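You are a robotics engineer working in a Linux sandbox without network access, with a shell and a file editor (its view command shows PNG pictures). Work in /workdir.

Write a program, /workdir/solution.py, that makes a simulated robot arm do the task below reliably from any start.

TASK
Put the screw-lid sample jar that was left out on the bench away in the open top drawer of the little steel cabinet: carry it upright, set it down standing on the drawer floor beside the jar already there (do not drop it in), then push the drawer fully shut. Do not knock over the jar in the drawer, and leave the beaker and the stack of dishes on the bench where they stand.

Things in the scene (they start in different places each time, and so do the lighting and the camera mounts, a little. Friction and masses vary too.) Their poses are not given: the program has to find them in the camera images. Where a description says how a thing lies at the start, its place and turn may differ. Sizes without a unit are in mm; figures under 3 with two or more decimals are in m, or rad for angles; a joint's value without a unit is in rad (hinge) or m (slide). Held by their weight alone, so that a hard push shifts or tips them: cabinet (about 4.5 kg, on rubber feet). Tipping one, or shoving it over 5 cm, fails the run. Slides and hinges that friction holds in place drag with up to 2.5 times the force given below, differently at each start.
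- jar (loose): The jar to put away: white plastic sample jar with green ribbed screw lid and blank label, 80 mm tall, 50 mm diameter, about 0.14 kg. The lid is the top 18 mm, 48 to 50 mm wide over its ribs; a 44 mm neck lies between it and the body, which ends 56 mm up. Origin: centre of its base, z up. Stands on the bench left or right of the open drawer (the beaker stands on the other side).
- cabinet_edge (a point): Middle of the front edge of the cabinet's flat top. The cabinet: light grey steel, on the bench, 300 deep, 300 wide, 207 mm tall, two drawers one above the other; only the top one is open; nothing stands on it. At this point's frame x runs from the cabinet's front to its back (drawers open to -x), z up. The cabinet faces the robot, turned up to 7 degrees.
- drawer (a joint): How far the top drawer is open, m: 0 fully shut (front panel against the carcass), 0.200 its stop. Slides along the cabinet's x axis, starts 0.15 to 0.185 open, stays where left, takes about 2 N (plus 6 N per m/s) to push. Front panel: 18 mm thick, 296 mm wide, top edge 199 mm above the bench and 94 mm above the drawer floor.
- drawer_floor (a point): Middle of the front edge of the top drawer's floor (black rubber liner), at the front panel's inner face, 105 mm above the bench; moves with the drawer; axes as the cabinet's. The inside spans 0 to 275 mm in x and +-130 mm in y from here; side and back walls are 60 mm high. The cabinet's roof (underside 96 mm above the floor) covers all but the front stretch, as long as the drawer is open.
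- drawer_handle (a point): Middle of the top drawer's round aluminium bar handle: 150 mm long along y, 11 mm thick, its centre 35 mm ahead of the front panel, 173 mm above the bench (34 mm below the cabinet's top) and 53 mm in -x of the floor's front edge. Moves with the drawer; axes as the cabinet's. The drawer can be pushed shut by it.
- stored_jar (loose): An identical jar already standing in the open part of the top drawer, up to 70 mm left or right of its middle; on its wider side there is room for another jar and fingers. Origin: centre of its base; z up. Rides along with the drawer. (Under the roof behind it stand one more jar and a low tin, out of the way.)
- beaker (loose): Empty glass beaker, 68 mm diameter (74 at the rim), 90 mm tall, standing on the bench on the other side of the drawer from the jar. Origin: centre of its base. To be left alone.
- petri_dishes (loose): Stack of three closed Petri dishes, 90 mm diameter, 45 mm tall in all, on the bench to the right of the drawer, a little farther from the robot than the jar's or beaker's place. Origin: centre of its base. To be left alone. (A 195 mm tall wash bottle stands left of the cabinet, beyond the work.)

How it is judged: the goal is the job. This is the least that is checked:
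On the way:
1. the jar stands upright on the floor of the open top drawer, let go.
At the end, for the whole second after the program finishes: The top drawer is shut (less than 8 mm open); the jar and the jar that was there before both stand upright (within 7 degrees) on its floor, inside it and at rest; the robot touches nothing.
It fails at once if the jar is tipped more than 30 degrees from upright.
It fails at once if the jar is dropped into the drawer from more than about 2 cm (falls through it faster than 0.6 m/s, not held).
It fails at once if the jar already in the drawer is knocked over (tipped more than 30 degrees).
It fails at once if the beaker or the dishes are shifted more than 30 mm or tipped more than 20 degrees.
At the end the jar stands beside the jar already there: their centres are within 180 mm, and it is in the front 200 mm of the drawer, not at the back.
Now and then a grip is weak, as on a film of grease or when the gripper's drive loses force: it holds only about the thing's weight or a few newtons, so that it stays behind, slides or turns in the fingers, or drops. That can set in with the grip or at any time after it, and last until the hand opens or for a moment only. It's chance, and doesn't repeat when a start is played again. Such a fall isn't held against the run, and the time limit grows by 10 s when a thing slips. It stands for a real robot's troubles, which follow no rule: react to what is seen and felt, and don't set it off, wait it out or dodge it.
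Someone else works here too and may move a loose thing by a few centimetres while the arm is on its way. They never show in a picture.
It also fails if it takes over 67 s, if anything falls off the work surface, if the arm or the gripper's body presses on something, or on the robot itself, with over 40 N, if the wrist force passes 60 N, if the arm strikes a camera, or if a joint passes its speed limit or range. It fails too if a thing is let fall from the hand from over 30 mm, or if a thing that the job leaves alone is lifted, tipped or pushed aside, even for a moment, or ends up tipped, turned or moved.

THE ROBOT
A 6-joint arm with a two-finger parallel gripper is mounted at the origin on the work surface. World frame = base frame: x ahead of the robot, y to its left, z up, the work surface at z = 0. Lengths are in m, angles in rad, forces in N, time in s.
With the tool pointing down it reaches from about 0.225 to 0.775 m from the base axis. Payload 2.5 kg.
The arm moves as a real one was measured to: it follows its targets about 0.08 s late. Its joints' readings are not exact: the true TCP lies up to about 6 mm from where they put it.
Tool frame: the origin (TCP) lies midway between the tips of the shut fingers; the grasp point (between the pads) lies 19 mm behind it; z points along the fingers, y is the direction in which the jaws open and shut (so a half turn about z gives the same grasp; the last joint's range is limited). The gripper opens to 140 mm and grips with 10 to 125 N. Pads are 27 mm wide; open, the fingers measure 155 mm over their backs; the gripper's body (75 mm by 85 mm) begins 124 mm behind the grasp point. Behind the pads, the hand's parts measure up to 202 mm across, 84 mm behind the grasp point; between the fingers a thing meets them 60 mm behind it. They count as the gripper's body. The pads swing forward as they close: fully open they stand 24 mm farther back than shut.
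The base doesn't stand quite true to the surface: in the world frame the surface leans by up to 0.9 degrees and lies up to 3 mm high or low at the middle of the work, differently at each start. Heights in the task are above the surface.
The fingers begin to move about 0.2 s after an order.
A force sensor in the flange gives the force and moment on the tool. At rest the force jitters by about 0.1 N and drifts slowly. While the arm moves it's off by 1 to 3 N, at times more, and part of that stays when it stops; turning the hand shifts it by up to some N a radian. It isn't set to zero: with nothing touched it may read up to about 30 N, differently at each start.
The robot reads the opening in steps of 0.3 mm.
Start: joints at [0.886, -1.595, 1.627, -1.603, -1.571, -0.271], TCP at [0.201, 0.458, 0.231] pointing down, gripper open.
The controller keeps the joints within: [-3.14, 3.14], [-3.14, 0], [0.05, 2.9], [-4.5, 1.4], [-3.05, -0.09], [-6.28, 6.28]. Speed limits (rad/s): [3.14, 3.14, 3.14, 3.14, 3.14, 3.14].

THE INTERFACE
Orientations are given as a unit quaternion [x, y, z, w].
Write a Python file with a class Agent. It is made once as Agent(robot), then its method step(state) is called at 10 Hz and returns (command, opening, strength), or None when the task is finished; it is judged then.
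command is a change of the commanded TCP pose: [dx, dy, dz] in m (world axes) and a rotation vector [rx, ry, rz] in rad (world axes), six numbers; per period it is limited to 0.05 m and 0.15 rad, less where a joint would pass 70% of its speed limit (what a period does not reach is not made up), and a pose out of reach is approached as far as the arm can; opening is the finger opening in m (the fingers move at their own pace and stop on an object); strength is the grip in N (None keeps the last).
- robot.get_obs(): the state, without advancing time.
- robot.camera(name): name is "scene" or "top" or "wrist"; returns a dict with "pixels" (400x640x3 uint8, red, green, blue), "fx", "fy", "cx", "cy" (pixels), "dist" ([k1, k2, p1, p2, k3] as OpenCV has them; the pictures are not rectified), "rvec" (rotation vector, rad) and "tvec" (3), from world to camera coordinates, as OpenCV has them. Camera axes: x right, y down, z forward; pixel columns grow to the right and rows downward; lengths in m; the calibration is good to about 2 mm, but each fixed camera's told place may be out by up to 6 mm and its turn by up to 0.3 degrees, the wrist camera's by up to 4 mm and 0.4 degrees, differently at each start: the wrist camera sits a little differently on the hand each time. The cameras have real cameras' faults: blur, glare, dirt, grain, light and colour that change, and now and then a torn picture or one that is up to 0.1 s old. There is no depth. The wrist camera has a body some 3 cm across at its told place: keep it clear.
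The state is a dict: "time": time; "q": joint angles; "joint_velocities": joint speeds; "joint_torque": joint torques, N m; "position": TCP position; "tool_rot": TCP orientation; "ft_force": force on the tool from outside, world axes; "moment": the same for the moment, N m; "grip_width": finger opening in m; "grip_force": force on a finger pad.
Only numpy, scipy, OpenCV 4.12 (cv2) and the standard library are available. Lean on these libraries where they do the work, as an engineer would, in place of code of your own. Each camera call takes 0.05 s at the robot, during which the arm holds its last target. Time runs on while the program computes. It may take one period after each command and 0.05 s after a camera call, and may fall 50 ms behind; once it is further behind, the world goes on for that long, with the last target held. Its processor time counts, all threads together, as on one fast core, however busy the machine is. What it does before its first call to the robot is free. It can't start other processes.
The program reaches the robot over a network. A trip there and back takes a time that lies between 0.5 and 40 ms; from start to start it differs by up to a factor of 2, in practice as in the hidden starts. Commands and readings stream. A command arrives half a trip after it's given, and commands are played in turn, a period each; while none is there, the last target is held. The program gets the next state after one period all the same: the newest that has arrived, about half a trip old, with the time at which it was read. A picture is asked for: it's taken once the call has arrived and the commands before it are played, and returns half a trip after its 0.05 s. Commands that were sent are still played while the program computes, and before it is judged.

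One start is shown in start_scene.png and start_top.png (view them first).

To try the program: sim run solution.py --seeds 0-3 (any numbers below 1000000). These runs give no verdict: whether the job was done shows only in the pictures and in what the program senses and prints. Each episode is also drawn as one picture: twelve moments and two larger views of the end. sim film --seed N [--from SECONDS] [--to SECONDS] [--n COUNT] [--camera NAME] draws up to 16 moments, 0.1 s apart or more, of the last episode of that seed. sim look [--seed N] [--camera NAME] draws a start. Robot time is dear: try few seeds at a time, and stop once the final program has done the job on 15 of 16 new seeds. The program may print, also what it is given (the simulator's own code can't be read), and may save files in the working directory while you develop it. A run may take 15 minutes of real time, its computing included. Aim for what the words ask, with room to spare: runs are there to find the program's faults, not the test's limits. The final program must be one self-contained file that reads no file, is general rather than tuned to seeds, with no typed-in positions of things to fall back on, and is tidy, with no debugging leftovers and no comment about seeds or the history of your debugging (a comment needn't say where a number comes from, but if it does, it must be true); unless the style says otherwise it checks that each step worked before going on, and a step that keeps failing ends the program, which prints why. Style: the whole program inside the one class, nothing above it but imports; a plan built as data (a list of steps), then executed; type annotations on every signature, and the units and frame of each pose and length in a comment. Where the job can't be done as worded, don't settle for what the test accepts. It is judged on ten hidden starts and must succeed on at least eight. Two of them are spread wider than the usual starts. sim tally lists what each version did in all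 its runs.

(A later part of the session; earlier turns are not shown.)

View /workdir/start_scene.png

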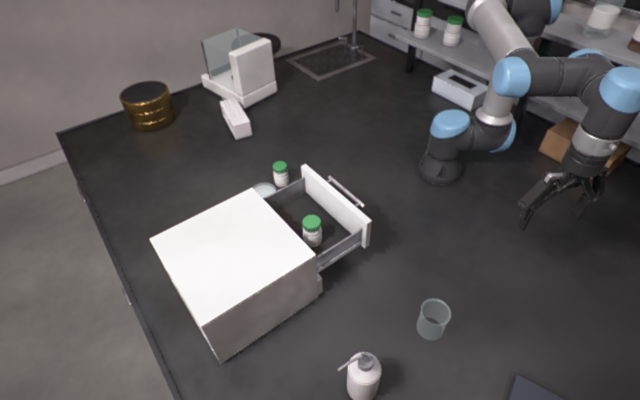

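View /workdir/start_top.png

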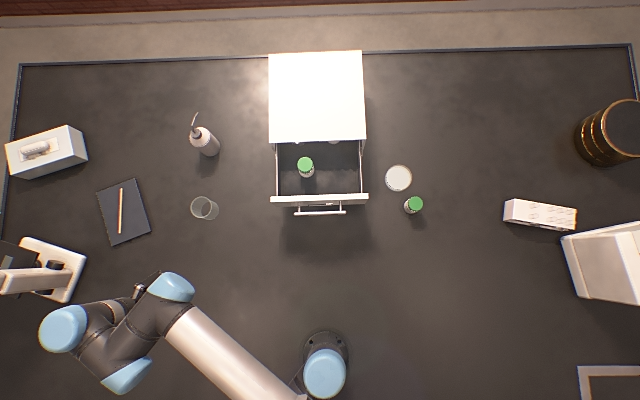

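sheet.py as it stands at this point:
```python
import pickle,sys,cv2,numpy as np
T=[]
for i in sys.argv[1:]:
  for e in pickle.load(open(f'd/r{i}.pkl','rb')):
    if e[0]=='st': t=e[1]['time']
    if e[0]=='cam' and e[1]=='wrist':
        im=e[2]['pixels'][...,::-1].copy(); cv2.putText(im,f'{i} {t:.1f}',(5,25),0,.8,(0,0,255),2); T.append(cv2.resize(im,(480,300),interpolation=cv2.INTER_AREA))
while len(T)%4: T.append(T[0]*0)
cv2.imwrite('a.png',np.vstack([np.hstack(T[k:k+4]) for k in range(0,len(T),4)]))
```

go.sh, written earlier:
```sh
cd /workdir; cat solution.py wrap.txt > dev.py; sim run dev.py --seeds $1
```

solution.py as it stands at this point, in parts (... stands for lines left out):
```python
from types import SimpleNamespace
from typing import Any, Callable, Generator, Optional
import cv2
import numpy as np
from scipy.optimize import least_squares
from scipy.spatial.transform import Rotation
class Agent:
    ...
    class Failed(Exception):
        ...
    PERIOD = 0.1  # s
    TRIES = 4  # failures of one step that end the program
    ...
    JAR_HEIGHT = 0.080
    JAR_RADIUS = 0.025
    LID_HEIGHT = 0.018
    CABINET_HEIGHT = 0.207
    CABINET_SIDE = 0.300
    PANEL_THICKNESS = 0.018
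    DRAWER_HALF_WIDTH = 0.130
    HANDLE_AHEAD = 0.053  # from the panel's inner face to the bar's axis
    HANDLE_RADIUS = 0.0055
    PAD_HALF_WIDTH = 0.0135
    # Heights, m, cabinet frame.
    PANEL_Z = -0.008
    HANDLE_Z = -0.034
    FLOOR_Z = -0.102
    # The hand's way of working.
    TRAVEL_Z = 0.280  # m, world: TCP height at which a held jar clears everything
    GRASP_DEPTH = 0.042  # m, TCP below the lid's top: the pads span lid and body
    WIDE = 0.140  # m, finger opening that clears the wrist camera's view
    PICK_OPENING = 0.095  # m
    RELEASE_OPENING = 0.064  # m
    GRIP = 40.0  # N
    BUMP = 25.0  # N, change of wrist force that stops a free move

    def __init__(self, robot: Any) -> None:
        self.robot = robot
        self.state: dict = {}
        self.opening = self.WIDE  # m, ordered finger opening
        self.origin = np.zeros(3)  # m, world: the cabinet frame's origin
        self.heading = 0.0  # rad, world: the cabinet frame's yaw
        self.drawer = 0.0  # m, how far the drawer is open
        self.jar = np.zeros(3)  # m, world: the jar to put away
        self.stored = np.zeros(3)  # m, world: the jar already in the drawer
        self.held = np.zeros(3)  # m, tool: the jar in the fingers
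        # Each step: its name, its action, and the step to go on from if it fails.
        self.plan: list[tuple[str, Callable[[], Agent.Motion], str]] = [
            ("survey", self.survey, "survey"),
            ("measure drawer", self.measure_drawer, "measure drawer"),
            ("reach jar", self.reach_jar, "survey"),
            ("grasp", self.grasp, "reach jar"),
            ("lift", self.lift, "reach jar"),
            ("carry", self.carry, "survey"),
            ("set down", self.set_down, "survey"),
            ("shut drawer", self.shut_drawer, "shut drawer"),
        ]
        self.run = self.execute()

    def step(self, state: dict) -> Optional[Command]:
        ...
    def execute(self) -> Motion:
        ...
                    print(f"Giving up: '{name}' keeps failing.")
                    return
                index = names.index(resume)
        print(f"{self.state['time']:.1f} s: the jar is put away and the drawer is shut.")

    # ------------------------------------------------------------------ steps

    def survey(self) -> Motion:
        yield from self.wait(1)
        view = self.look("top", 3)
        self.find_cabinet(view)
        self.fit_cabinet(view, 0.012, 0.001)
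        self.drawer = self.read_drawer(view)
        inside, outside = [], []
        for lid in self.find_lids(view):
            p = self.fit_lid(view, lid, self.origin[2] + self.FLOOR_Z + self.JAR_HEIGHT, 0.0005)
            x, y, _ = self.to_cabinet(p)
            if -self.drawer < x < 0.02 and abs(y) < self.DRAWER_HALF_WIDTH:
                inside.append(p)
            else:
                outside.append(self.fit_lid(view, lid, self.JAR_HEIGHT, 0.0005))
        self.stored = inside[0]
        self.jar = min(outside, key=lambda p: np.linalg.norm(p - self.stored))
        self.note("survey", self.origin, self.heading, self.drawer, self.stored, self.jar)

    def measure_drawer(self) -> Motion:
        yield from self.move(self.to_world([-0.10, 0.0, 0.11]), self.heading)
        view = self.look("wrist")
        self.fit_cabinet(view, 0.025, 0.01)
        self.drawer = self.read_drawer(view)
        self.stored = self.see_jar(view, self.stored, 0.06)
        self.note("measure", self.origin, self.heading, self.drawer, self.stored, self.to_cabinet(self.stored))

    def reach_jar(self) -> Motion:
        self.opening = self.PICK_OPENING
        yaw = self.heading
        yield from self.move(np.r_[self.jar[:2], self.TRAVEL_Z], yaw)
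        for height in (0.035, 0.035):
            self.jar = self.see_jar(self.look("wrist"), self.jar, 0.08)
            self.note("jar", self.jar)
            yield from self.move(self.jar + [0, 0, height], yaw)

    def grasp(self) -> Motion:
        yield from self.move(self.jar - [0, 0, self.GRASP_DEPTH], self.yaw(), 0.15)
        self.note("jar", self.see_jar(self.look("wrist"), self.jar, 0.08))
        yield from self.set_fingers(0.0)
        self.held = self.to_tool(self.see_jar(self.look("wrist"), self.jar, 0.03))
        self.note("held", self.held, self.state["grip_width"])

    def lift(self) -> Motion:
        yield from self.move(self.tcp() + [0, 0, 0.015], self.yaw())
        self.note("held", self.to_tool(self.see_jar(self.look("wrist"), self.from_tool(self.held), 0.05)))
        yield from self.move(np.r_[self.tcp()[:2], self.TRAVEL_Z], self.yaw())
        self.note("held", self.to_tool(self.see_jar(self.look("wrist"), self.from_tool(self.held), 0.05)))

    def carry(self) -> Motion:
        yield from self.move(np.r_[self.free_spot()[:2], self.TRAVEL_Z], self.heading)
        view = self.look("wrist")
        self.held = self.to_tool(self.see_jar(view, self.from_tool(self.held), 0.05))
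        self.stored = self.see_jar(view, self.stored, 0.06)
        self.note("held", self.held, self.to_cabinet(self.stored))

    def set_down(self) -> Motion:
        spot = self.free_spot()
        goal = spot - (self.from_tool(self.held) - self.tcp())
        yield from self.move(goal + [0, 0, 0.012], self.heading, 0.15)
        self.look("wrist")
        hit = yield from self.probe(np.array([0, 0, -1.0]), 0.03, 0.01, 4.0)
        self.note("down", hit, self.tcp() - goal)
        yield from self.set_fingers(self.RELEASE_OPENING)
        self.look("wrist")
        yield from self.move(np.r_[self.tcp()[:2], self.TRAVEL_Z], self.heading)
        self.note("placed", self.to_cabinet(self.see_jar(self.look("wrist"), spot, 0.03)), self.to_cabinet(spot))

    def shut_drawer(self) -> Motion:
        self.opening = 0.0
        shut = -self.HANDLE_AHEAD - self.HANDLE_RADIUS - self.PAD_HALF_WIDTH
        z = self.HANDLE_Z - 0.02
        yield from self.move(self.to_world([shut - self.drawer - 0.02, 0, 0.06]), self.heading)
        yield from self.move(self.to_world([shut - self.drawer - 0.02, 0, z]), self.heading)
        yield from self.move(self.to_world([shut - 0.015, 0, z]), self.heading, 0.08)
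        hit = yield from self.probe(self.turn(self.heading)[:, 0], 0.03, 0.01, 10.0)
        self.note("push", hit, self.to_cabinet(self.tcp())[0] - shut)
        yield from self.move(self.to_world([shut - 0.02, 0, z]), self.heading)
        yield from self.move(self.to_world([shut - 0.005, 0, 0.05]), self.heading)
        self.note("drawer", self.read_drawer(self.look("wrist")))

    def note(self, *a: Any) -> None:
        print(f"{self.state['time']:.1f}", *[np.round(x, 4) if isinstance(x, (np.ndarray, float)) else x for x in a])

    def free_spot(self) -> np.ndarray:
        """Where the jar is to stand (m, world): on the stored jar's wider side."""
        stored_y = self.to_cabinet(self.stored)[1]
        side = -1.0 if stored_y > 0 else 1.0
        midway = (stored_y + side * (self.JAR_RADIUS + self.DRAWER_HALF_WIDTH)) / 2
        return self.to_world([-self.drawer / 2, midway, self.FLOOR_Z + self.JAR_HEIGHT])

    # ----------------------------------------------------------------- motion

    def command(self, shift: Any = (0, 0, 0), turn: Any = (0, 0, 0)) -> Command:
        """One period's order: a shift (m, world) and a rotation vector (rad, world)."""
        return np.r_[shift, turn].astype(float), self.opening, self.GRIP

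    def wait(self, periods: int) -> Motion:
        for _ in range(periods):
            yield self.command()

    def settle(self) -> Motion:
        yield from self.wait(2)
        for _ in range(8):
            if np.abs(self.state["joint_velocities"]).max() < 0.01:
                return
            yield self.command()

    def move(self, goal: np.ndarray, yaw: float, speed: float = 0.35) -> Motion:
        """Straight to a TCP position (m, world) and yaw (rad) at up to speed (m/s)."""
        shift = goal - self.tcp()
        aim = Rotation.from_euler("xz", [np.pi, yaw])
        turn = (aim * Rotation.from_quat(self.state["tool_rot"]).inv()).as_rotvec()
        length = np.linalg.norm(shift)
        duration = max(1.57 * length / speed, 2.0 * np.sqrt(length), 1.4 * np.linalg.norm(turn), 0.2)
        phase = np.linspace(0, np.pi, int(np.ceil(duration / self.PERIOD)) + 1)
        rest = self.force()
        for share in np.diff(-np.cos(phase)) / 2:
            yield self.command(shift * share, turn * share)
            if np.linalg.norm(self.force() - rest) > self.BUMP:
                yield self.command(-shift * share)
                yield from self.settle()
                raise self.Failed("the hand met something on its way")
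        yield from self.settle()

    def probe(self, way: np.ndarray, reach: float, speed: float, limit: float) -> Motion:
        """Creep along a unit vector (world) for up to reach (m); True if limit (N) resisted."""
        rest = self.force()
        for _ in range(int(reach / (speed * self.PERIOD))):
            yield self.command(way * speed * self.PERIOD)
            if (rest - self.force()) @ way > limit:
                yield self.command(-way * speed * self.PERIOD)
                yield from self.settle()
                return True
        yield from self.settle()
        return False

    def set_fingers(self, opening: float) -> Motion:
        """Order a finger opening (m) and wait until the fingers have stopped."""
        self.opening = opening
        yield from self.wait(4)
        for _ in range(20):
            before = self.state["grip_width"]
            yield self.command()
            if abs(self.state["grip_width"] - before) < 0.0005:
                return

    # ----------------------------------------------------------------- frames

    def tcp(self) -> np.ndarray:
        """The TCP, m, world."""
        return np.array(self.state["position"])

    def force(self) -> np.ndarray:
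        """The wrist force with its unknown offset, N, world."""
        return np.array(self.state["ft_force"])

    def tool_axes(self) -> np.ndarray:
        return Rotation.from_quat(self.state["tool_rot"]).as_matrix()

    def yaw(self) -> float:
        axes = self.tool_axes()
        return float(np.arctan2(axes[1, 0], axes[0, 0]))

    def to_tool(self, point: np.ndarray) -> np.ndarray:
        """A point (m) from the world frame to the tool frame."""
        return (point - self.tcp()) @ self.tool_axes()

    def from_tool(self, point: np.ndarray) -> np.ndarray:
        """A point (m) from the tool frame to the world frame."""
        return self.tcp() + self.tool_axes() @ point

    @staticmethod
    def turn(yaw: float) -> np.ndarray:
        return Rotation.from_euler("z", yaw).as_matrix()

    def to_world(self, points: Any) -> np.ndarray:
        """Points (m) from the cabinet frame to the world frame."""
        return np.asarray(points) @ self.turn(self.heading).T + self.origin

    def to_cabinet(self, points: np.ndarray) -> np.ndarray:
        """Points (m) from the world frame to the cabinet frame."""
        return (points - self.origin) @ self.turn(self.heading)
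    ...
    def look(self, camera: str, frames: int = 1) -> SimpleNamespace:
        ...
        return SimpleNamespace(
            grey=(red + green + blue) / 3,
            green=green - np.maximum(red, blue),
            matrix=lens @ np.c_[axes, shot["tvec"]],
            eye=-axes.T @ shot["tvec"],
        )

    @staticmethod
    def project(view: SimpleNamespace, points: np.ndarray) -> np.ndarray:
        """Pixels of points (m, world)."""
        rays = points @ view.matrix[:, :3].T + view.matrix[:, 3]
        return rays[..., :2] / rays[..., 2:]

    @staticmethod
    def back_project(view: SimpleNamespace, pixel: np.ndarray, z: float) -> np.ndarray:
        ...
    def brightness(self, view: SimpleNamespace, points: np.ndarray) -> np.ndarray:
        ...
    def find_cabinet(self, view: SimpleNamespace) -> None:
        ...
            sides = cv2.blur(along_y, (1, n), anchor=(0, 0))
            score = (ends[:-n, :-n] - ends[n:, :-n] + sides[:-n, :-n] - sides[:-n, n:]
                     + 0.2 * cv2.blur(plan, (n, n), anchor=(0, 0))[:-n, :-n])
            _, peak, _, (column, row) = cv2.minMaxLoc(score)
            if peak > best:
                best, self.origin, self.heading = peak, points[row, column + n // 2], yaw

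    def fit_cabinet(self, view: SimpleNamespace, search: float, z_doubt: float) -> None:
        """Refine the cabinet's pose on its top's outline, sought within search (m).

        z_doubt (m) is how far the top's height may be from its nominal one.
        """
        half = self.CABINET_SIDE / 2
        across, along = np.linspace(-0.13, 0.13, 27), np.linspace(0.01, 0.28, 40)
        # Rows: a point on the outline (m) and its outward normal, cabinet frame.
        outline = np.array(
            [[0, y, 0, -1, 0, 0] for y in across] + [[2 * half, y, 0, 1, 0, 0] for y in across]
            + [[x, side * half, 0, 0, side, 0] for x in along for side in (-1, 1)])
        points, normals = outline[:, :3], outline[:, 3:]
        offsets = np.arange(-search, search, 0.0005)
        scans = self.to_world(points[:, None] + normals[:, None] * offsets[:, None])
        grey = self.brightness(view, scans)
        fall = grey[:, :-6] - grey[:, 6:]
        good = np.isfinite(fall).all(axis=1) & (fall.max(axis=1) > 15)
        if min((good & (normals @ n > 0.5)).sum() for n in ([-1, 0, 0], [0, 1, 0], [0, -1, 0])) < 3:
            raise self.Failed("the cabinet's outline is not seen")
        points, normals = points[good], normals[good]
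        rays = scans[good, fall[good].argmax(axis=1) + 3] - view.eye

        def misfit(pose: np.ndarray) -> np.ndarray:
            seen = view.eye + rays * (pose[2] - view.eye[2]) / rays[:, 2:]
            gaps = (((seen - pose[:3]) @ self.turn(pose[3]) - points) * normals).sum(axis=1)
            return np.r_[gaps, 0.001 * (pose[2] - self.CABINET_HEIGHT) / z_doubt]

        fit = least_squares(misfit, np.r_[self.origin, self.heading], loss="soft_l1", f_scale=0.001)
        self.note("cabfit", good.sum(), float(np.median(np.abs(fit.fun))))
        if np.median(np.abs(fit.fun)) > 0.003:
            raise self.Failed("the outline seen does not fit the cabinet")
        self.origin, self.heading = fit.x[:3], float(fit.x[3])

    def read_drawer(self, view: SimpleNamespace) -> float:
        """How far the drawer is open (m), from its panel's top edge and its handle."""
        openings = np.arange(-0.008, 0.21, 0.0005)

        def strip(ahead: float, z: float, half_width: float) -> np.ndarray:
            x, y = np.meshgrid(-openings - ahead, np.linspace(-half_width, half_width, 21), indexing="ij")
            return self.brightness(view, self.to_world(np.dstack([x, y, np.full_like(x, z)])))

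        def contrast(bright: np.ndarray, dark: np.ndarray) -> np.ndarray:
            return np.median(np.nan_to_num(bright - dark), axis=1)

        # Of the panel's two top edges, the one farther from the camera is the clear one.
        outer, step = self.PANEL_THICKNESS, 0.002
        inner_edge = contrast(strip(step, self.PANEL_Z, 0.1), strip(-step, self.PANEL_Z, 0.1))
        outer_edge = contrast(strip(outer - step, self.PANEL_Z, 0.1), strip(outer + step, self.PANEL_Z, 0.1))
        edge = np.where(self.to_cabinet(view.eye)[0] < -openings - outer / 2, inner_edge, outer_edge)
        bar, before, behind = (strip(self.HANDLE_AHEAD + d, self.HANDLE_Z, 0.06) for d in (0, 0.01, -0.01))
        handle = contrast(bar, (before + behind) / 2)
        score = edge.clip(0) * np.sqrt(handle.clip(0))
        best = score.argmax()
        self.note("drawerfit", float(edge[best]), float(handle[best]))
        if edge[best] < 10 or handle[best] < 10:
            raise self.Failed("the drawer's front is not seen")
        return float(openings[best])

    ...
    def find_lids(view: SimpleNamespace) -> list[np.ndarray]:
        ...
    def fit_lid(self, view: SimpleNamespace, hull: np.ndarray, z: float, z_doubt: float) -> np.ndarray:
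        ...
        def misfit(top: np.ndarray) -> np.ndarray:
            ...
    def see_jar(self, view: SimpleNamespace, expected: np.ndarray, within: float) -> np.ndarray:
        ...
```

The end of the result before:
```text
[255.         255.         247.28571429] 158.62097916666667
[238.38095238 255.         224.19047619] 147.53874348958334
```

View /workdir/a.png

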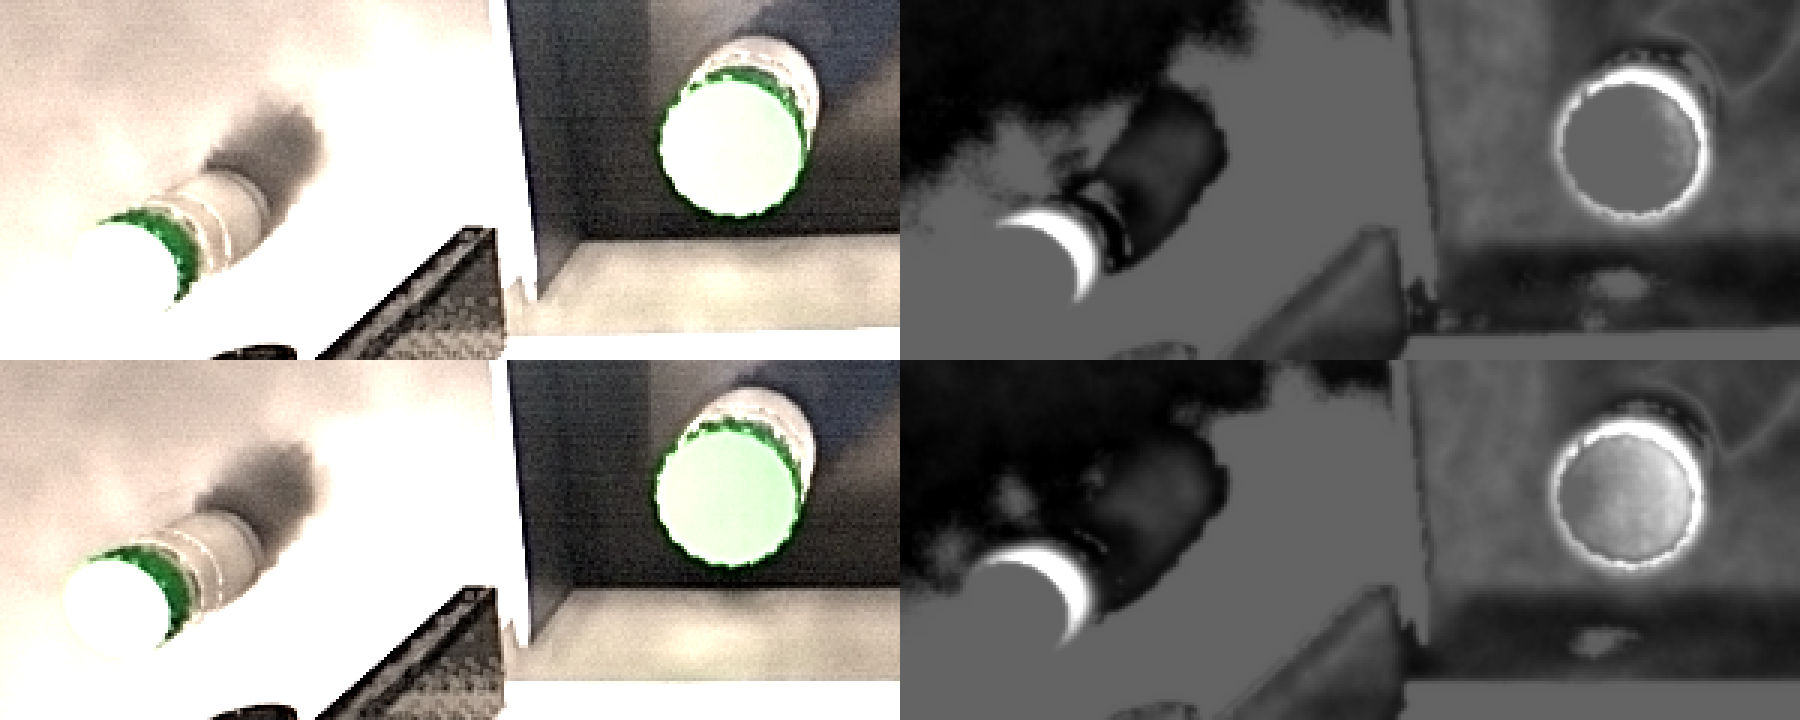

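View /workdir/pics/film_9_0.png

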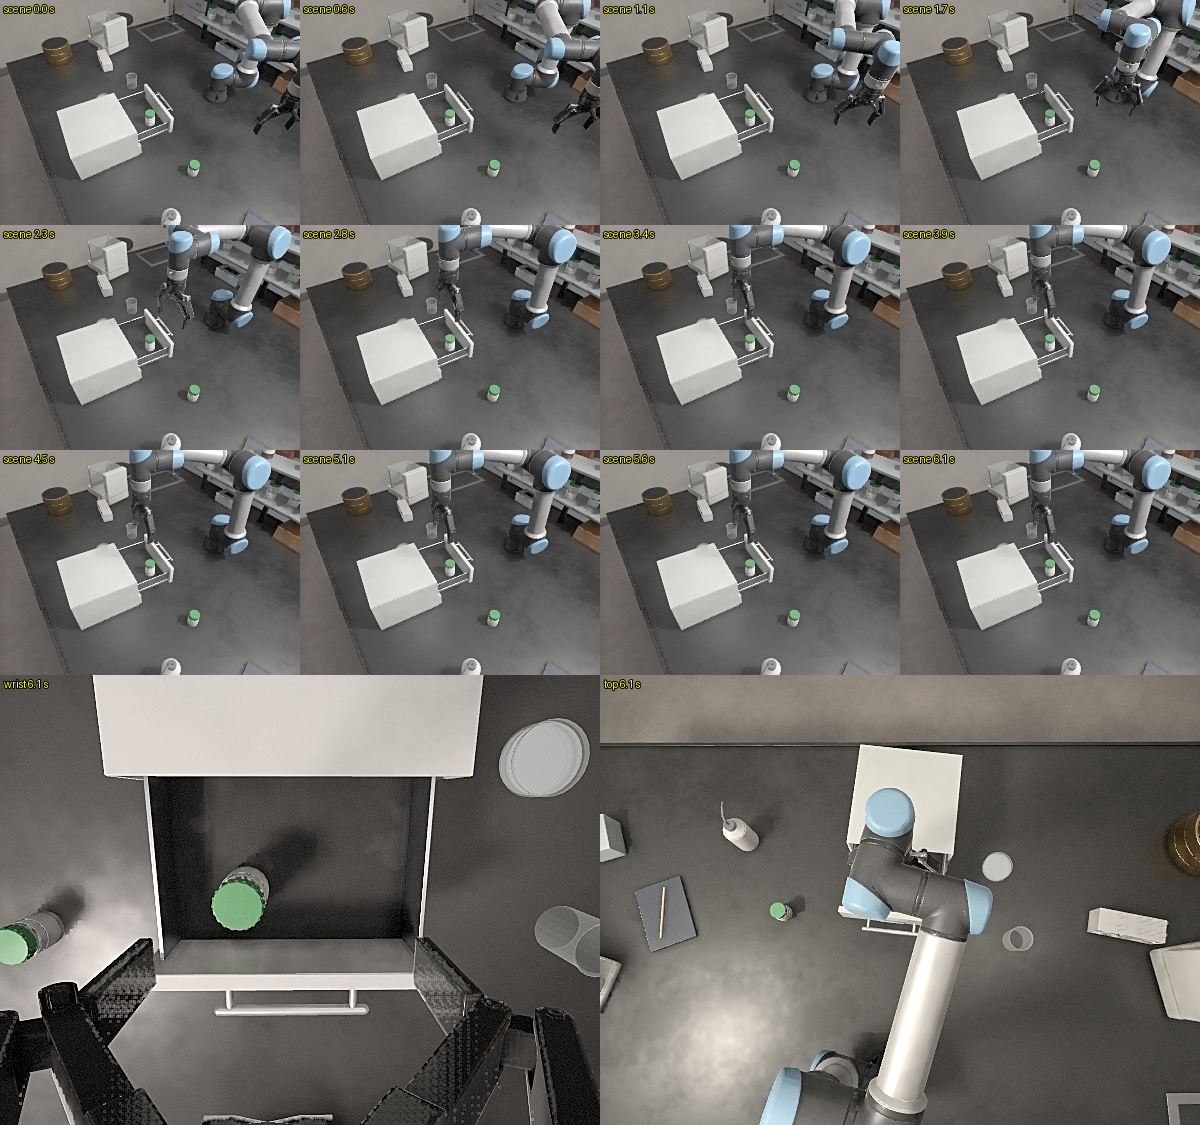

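```bash
cd /workdir; cat > ed.py <<'E'
import re
s=open('solution.py').read()
a=s.index('    def survey(self)'); b=s.index('    # ----------------------------------------------------------------- motion')
s=s[:a]+'''    def survey(self) -> Motion:
        """Find the cabinet, the jars and the dishes with the top camera."""
        if np.linalg.norm(self.tcp() - self.home) > 0.01:
            yield from self.rise()
            yield from self.move(np.r_[self.home[:2], self.TRAVEL_Z], self.yaw())
        yield from self.wait(1)
        view = self.look("top", 3)
        self.find_cabinet(view)
        self.fit_cabinet(view, 0.012)
        self.drawer = self.read_drawer(view)
        self.dishes = self.find_dishes(view)
        inside, outside = [], []
        for hull in self.find_lids(view):
            jar, size = self.fit_lid(view, hull, self.CABINET_HEIGHT + self.STORED_Z)
            x, y, _ = self.to_cabinet(jar)
            group = inside
            if not (-self.drawer < x < 0.02 and abs(y) < self.DRAWER_HALF_WIDTH):
                group = outside
                jar, size = self.fit_lid(view, hull, self.JAR_HEIGHT)
            self.note("lid", jar, size)
            if 0.75 < size < 1.35 and 0.2 < np.hypot(*jar[:2]) < 0.8:
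                group.append(jar)
        if not inside or not outside:
            raise self.Failed(f"{len(inside)} jars are seen in the drawer and {len(outside)} on the bench")
        self.stored = inside[0]
        self.jar = min(outside, key=lambda jar: np.linalg.norm(jar - self.stored))
        self.note("survey", self.origin, self.heading, self.drawer, self.to_cabinet(self.stored), self.to_cabinet(self.jar), self.to_cabinet(self.dishes))

    def measure_drawer(self) -> Motion:
        """Measure the cabinet and drawer again from close by, with the wrist camera."""
        self.opening = self.WIDE
        yield from self.move(self.to_world([-0.10, 0.0, 0.11]), self.heading)
        view = self.look("wrist")
        self.fit_cabinet(view, 0.025)
        self.drawer = self.read_drawer(view)
        self.stored = self.see_jar(view, self.stored, 0.07)
        self.note("measure", self.origin, self.heading, self.drawer, self.to_cabinet(self.stored))

    def reach_jar(self) -> Motion:
        """Bring the open fingers just above the jar, following it if it has been moved."""
        self.opening = self.PICK_OPENING
        if np.linalg.norm((self.jar - self.tcp())[:2]) > 0.05:
            yield from self.rise()
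            yield from self.move(np.r_[self.jar[:2], self.TRAVEL_Z], self.grasp_yaw())
        else:
            yield from self.rise(self.JAR_HEIGHT + 0.03)
        self.jar = self.see_jar(self.look("wrist"), self.jar, 0.10)
        self.note("jar", self.jar, self.grasp_yaw() - self.heading)
        for _ in range(3):
            yield from self.move(self.jar + [0, 0, 0.025], self.grasp_yaw())
            self.jar = self.see_jar(self.look("wrist"), self.jar, 0.08)
            self.note("jar", self.jar)
            if np.linalg.norm((self.jar - self.tcp())[:2]) < 0.006:
                return
        raise self.Failed("the jar is not where the hand is")

    def grasp(self) -> Motion:
        """Lower the fingers around the jar and close them."""
        yield from self.move(self.jar - [0, 0, self.GRASP_DEPTH], self.yaw(), 0.12)
        self.jar = self.see_jar(self.look("wrist"), self.jar, 0.08)
        self.note("jar", self.to_tool(self.jar))
        if np.linalg.norm((self.jar - self.tcp())[:2]) > 0.008:
            raise self.Failed("the jar is not midway between the fingers")
        yield from self.set_fingers(0.0)
        if not self.gripping():
            raise self.Failed(f"the fingers stopped at {self.state['grip_width']:.3f} m")
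        self.held = self.to_tool(self.see_jar(self.look("wrist"), self.jar, 0.02))
        self.note("held", self.held, self.state["grip_width"], self.state["grip_force"])

    def lift(self) -> Motion:
        """Raise the jar, a little at first; if it slips, put it back for a new grip."""
        for z in (self.tcp()[2] + 0.015, self.TRAVEL_Z):
            yield from self.move(np.r_[self.tcp()[:2], z], self.yaw())
            slide = self.track_held(self.look("wrist")) if self.gripping() else np.inf
            if slide > self.SLIP:
                if self.gripping():
                    yield from self.lower(self.jar)
                yield from self.set_fingers(self.PICK_OPENING)
                raise self.Failed("the jar slipped in the fingers")

    def carry(self) -> Motion:
        """Bring the jar above the free place in the drawer."""
        for _ in range(3):
            yield from self.move(np.r_[self.hand_for(self.free_spot())[:2], self.TRAVEL_Z], self.heading)
            if not self.gripping():
                raise self.Failed("the jar fell on the way")
            view = self.look("wrist")
            self.track_held(view)
            self.stored = self.see_jar(view, self.stored, 0.06)
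            self.note("stored", self.to_cabinet(self.stored))
            if np.linalg.norm((self.hand_for(self.free_spot()) - self.tcp())[:2]) < 0.005:
                return

    def set_down(self) -> Motion:
        """Stand the jar on the drawer's floor, let go, and see that both jars stand."""
        self.jar = self.free_spot()
        yield from self.lower(self.jar)
        yield from self.set_fingers(self.RELEASE_OPENING)
        yield from self.rise()
        view = self.look("wrist")
        self.note("placed", self.to_cabinet(self.see_jar(view, self.jar, 0.02)), self.to_cabinet(self.jar), self.to_cabinet(self.see_jar(view, self.stored, 0.02)))

    def shut_drawer(self) -> Motion:
        """Push the handle with the shut fingers until the drawer stops, and see it shut."""
        self.opening = 0.0
        # m, cabinet frame: the TCP when the fingers touch the shut drawer's handle.
        x = -self.HANDLE_AHEAD - self.HANDLE_RADIUS - self.PAD_HALF_WIDTH
        z = self.HANDLE_Z - 0.02
        yield from self.move(self.to_world([x - self.drawer - 0.02, 0, 0.04]), self.heading)
        yield from self.move(self.to_world([x - self.drawer - 0.02, 0, z]), self.heading, 0.2)
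        yield from self.move(self.to_world([x - 0.012, 0, z]), self.heading, 0.08)
        hit = yield from self.probe(self.turn(self.heading)[:, 0], 0.03, 0.008, 7.0)
        self.note("push", hit, self.to_cabinet(self.tcp())[0] - x)
        yield from self.move(self.to_world([x - 0.015, 0, z]), self.heading)
        yield from self.move(self.to_world([x - 0.015, 0, 0.06]), self.heading)
        self.drawer = self.read_drawer(self.look("wrist"))
        self.note("drawer", self.drawer)
        if self.drawer > 0.005:
            raise self.Failed(f"the drawer is still {self.drawer:.3f} m open")

    def note(self, *a: Any) -> None:
        print(f"{self.state['time']:.1f}", *[np.round(x, 4) if isinstance(x, (np.ndarray, float)) else x for x in a])

    # ------------------------------------------------------- handling the jar

    def grasp_yaw(self) -> float:
        """The hand's yaw (rad, world) nearest the cabinet's that keeps it clear at the jar."""
        jar, dishes = self.to_cabinet(self.jar)[:2], self.to_cabinet(self.dishes)[:2]
        half = self.CABINET_SIDE / 2
        # Footprints as lowest and highest corner, m, cabinet frame.
        boxes = [([-self.drawer - self.PANEL_THICKNESS, -half], [2 * half, half]),
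                 ([-self.drawer - self.HANDLE_AHEAD - self.HANDLE_RADIUS, -0.075], [0, 0.075])]

        def merit(angle: float) -> float:
            jaws = np.linspace(-1, 1, 11)[:, None] * [-np.sin(angle), np.cos(angle)]
            links, tips = jar + 0.085 * jaws, jar + self.PICK_OPENING / 2 * jaws
            gaps = [np.linalg.norm(links - links.clip(*box), axis=1).min() - 0.02 for box in boxes]
            gaps.append(np.linalg.norm(tips - dishes, axis=1).min() - self.DISH_RADIUS - 0.015)
            return min(*gaps, 0.035) - 0.005 * abs(angle)

        return self.heading + max(np.radians(np.arange(-90, 91, 15)), key=merit)

    def free_spot(self) -> np.ndarray:
        """Where the jar is to stand (m, world): midway in the stored jar's wider side."""
        stored_y = self.to_cabinet(self.stored)[1]
        side = -1.0 if stored_y > 0 else 1.0
        midway = (stored_y + side * (self.JAR_RADIUS + self.DRAWER_HALF_WIDTH)) / 2
        return self.to_world([-self.drawer / 2, midway, self.STORED_Z])

    def hand_for(self, place: np.ndarray) -> np.ndarray:
        """The TCP (m, world) that puts the held jar at a place (m, world)."""
        return place - self.tool_axes() @ self.held

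    def gripping(self) -> bool:
        return abs(self.state["grip_width"] - 2 * self.JAR_RADIUS) < 0.007

    def track_held(self, view: SimpleNamespace) -> float:
        """Update the held jar's place; returns how far (m) it has slid along the fingers."""
        eye = self.to_tool(view.eye)
        ray = self.to_tool(self.see_jar(view, self.from_tool(self.held), 0.03)) - eye
        slide = eye[2] + ray[2] * (self.held[0] - eye[0]) / ray[0] - self.held[2]
        self.held[2] += slide
        self.note("slide", slide, self.state["grip_width"], self.state["grip_force"])
        return abs(slide)

    def lower(self, place: np.ndarray) -> Motion:
        """Lower the held jar to a place (m, world) until it is felt to stand."""
        for height in (0.035, 0.010):
            goal = self.hand_for(place) + [0, 0, height]
            if goal[2] < self.tcp()[2]:
                yield from self.move(goal, self.yaw(), 0.18)
                self.track_held(self.look("wrist"))
        reach = self.tcp()[2] - self.hand_for(place)[2] + 0.015
        hit = yield from self.probe(np.array([0.0, 0.0, -1.0]), reach, 0.01, 3.0)
        self.note("down", hit, self.tcp() - self.hand_for(place))

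'''+s[b:]
a=s.index('    @staticmethod\n    def find_lids')
s=s[:a]+'''    def find_dishes(self, view: SimpleNamespace) -> np.ndarray:
        """The middle of the dishes' top (m, world): a bright disc right of the drawer."""
        cell = 0.005  # m
        x, y = np.mgrid[-0.35:0.2:cell, -0.6:-0.15:cell]  # m, cabinet frame
        points = self.to_world(np.dstack([x, y, np.full_like(x, self.DISH_Z)]))
        radius = np.hypot(*np.mgrid[-12:13, -12:13]) * cell
        disc = (radius < self.DISH_RADIUS).astype(np.float32)
        plan = np.nan_to_num(self.brightness(view, points))
        _, _, _, (column, row) = cv2.minMaxLoc(cv2.filter2D(plan, -1, disc - disc.mean()))
        return points[row, column]

    @staticmethod
    def find_lids(view: SimpleNamespace) -> list[np.ndarray]:
        """The convex outlines (pixels) of the green patches in a picture."""
        mask = (view.green > 20).astype(np.uint8)
        mask = cv2.morphologyEx(mask, cv2.MORPH_CLOSE, np.ones((5, 5), np.uint8))
        mask = cv2.morphologyEx(mask, cv2.MORPH_OPEN, np.ones((2, 2), np.uint8), anchor=(0, 0))
        contours, _ = cv2.findContours(mask, cv2.RETR_EXTERNAL, cv2.CHAIN_APPROX_SIMPLE)
        hulls = sorted((cv2.convexHull(c) for c in contours), key=cv2.contourArea, reverse=True)
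        return [h[:, 0].astype(float) for h in hulls[:8] if cv2.contourArea(h) > 60]

    def fit_lid(self, view: SimpleNamespace, hull: np.ndarray, z: float) -> tuple[np.ndarray, float]:
        """The upright jar (m, world) at height z whose lid has this outline (pixels).

        Also returns the lid's apparent size as a share of the true one. Glare can bleach
        the lid's top but not its ribbed side, so the fit starts from the side in view.
        """
        angles = np.linspace(0, 2 * np.pi, 36, endpoint=False)
        ways = np.c_[np.cos(angles), np.sin(angles)]
        rim = np.c_[ways * self.JAR_RADIUS, np.zeros(len(ways))]
        lid = np.r_[rim, rim - [0, 0, self.LID_HEIGHT]]
        extent = (hull @ ways.T).max(axis=0)
        start = self.back_project(view, hull.mean(axis=0), z)
        downward = self.project(view, start - [0, 0, self.LID_HEIGHT]) - self.project(view, start)
        near = ways @ downward > 0

        def misfit(guess: np.ndarray) -> np.ndarray:
            points = lid * [guess[2], guess[2], 1] + [guess[0], guess[1], z]
            return (self.project(view, points) @ ways.T).max(axis=0) - extent

        scale = [0.001, 0.001, 0.04]
        fit = least_squares(lambda g: misfit(g)[near], np.r_[start[:2], 1.0], x_scale=scale, ftol=1e-3)
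        fit = least_squares(misfit, fit.x, loss="cauchy", f_scale=1.5, x_scale=scale, ftol=1e-3)
        self.lid_misfit = float(np.abs(fit.fun).mean())
        return np.r_[fit.x[:2], z], float(fit.x[2])

    def see_jar(self, view: SimpleNamespace, expected: np.ndarray, within: float) -> np.ndarray:
        """The jar (m, world) seen within this distance (m) of where it is expected."""
        found = []
        for hull in self.find_lids(view):
            if np.linalg.norm(self.back_project(view, hull.mean(axis=0), expected[2]) - expected) < within + 0.03:
                jar, size = self.fit_lid(view, hull, expected[2])
                self.note("    lidfit", size, self.lid_misfit)
                if 0.75 < size < 1.25 and np.linalg.norm(jar - expected) < within:
                    found.append(jar)
        if not found:
            raise self.Failed("no lid is seen where a jar should be")
        return min(found, key=lambda jar: np.linalg.norm(jar - expected))
'''
s=s.replace('''        mask = cv2.morphologyEx(mask, cv2.MORPH_OPEN, np.ones((2, 2), np.uint8), anchor=(0, 0))\n''','')
s=s.replace("    FLOOR_Z = -0.102\n","    STORED_Z = -0.022  # the lid's top of a jar standing in the drawer\n    DISH_Z = -0.162\n")
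s=s.replace("    PAD_HALF_WIDTH","    DISH_RADIUS = 0.045\n    PAD_HALF_WIDTH",1)
s=s.replace("PICK_OPENING = 0.095","PICK_OPENING = 0.100").replace("GRIP = 40.0  # N\n","GRIP = 30.0  # N\n    SLIP = 0.004  # m, slide in the fingers that counts as a slip\n")
s=s.replace("        self.state: dict = {}\n","        self.state: dict = robot.get_obs()\n        self.home = self.tcp()  # m, world: here the arm hides nothing from the top camera\n")
s=s.replace("        self.held = np.zeros(3)","        self.dishes = np.zeros(3)  # m, world\n        self.held = np.zeros(3)")
s=s.replace('''    def probe(''','''    def rise(self, z: float = TRAVEL_Z) -> Motion:
        """Straight up to a TCP height (m, world), unless already there."""
        if self.tcp()[2] < z - 0.005:
            yield from self.move(np.r_[self.tcp()[:2], z], self.yaw())

    def probe(''')
s=s.replace('''search: float, z_doubt: float) -> None:
        """Refine the cabinet's pose on its top's outline, sought within search (m).

        z_doubt (m) is how far the top's height may be from its nominal one.
        """''','''search: float) -> None:
        """Refine the cabinet's pose on its top's outline, sought within search (m)."""''')
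a=s.index('        rays = scans[good'); b=s.index('    def read_drawer')
s=s[:a]+'''        seen = scans[good, fall[good].argmax(axis=1) + 3]

        def misfit(guess: np.ndarray) -> np.ndarray:
            x, y, yaw, bloom = guess
            return (((seen - [x, y, 0]) @ self.turn(yaw) - points) * normals).sum(axis=1) - bloom

        fit = least_squares(misfit, np.r_[self.origin[:2], self.heading, 0], loss="soft_l1", f_scale=0.001)
        self.note("cabfit", good.sum(), float(np.median(np.abs(fit.fun))), fit.x[3])
        if np.median(np.abs(fit.fun)) > 0.003:
            raise self.Failed("the outline seen does not fit the cabinet")
        self.origin, self.heading = np.r_[fit.x[:2], self.CABINET_HEIGHT], float(fit.x[2])

'''+s[b:]
open('solution.py','w').write(s)
E
python3 ed.py; sh go.sh 0-1; python3 sheet.py 1 2
```

View /workdir/a.png

```text
seed 0: ran (36.04 s)
  peaks (forces smoothed over 0.04 s; joint_speed as a share of its limit): {'wrist_N': 13.81, 'joint_speed': 0.28}
  printed:
    0.1 cabfit 134 0.0007 0.0009
    0.1 drawerfit 86.1034 122.2616
    0.1 lid [0.5512 0.0311 0.185 ] 0.9349
    0.1 lid [0.507  0.3447 0.08  ] 0.92
    0.1 survey [ 0.6594 -0.032   0.207 ] -0.1219 0.179 [-0.1151  0.0495 -0.022 ] [-0.1971  0.3553 -0.127 ] [ 0.025 -0.31  -0.162]
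    3.3 cabfit 43 0.0002 0.0037
    3.3 drawerfit 94.8818 97.4418
    3.3     lidfit 0.9895 1.3857
    3.3 measure [ 0.6595 -0.031   0.207 ] -0.0982 0.1845 [-0.1221  0.0495 -0.022 ]
    5.3     lidfit 0.8889 3.4614
    5.3 jar [0.5022 0.3407 0.08  ] 0.0
    6.5     lidfit 0.9798 4.1486
    6.5 jar [0.4979 0.341  0.08  ]
    7.7     lidfit 0.9916 6.2521
    7.7 jar [-0.0011  0.0007 -0.0419]
    8.3     lidfit 1.0422 4.3171
    8.3 held [-0.0028  0.0003 -0.0415] 0.0484 30.482
    8.9     lidfit 1.1105 5.4246
    8.9 slide 0.0046 0.0495 5.2253
    9.4     lidfit 1.1438 5.4576
    9.4 slide -0.001 0.0495 5.3343
    12.2 down False [-0.     0.    -0.014]
    12.8 s: 'lift' failed: the jar slipped in the fingers
    13.6     lidfit 0.9722 5.0545
    13.6 jar [0.4992 0.3393 0.08  ] 0.0
    14.0     lidfit 0.9811 4.9026
    14.0 jar [0.499  0.3393 0.08  ]
    15.2     lidfit 0.9911 6.32
    15.2 jar [-0.0015  0.0006 -0.042 ]
    15.9     lidfit 1.0191 4.4423
    15.9 held [-0.0023  0.0008 -0.0416] 0.0484 30.4674
    16.5     lidfit 1.0252 4.244
    16.5 slide -0.0002 0.0484 30.0968
    17.9     lidfit 1.0123 4.2083
    17.9 slide 0.0 0.0484 30.1067
    20.0     lidfit 1.028 3.8815
    20.0     lidfit 0.5219 5.9574
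    20.0 slide 0.0005 0.0484 30.0874
    20.0     lidfit 0.9517 4.8163
    20.0 stored [-0.1224  0.0503 -0.022 ]
    21.2     lidfit 1.0427 3.7
    21.2 slide -0.0014 0.0484 30.081
    21.9     lidfit 1.0315 3.7184
    21.9 slide -0.0002 0.0484 30.0856
    23.7 down True [ 0.0005 -0.     -0.002 ]
    25.2     lidfit 1.016 0.3601
    25.2     lidfit 0.9642 3.9885
    25.2 placed [-0.0892 -0.0515 -0.022 ] [-0.0923 -0.0524 -0.022 ] [-0.1219  0.0507 -0.022 ]
    33.2 push True -0.0007
    34.6 drawerfit 124.5554 101.3616
    34.6 drawer 0.004
    34.6 s: the jar is put away and the drawer is shut.
    log 2
seed 1: ran (28.53 s)
  peaks (forces smoothed over 0.04 s; joint_speed as a share of its limit): {'wrist_N': 22.09, 'joint_speed': 0.26}
  printed:
    0.1 cabfit 134 0.0007 -0.0
    0.1 drawerfit 109.7775 118.2659
    0.1 lid [0.5212 0.1775 0.185 ] 0.9724
    0.1 lid [ 0.4793 -0.3931  0.08  ] 0.9786
    0.1 survey [0.6237 0.1191 0.207 ] 0.1065 0.158 [-0.0957  0.0689 -0.022 ] [-0.198  -0.4939 -0.127 ] [-0.07  -0.395 -0.162]
    2.7 cabfit 45 0.0001 0.0005
    2.7 drawerfit 131.3524 109.3433
    2.7     lidfit 0.9998 0.4172
    2.7 measure [0.6339 0.1164 0.207 ] 0.1242 0.162 [-0.1003  0.0695 -0.022 ]
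    5.3     lidfit 1.0217 0.1864
    5.3 jar [ 0.4839 -0.4043  0.08  ] 0.0
    6.5     lidfit 0.9968 0.3111
    6.5 jar [ 0.4823 -0.4039  0.08  ]
    7.7     lidfit 0.9908 0.302
    7.7 jar [-0.0005 -0.0003 -0.0419]
    8.4     lidfit 1.0 4.9072
    8.4 held [-0.0004 -0.0035 -0.0415] 0.0481 30.6896
    8.9     lidfit 0.9948 4.9053
    8.9 slide 0.0004 0.0481 30.2564
    10.3     lidfit 1.0172 4.1598
    10.3 slide -0.001 0.0481 30.2646
    12.8     lidfit 0.9924 2.1723
    12.8 slide 0.0011 0.0481 30.2551
    12.8     lidfit 0.9701 0.477
    12.8 stored [-0.102   0.0694 -0.022 ]
    14.0     lidfit 1.0155 4.0182
    14.0 slide -0.0015 0.0481 30.2481
    14.7     lidfit 0.9944 4.6033
    14.7 slide 0.0007 0.0481 30.2499
    16.1 down True [ 0.0001  0.     -0.0006]
    17.6     lidfit 0.9954 0.4123
    17.6     lidfit 0.9729 0.4341
    17.6 placed [-0.0798 -0.0433 -0.022 ] [-0.081  -0.0428 -0.022 ] [-0.1021  0.0691 -0.022 ]
    25.7 push True 0.0016
    27.1 drawerfit 172.9308 98.0673
    27.1 drawer 0.0015
    27.1 s: the jar is put away and the drawer is shut.
    log 1
seed 0 drawn, picture: /workdir/pics/film_11_0.png
seed 1 drawn, picture: /workdir/pics/film_11_1.png
2 run
```

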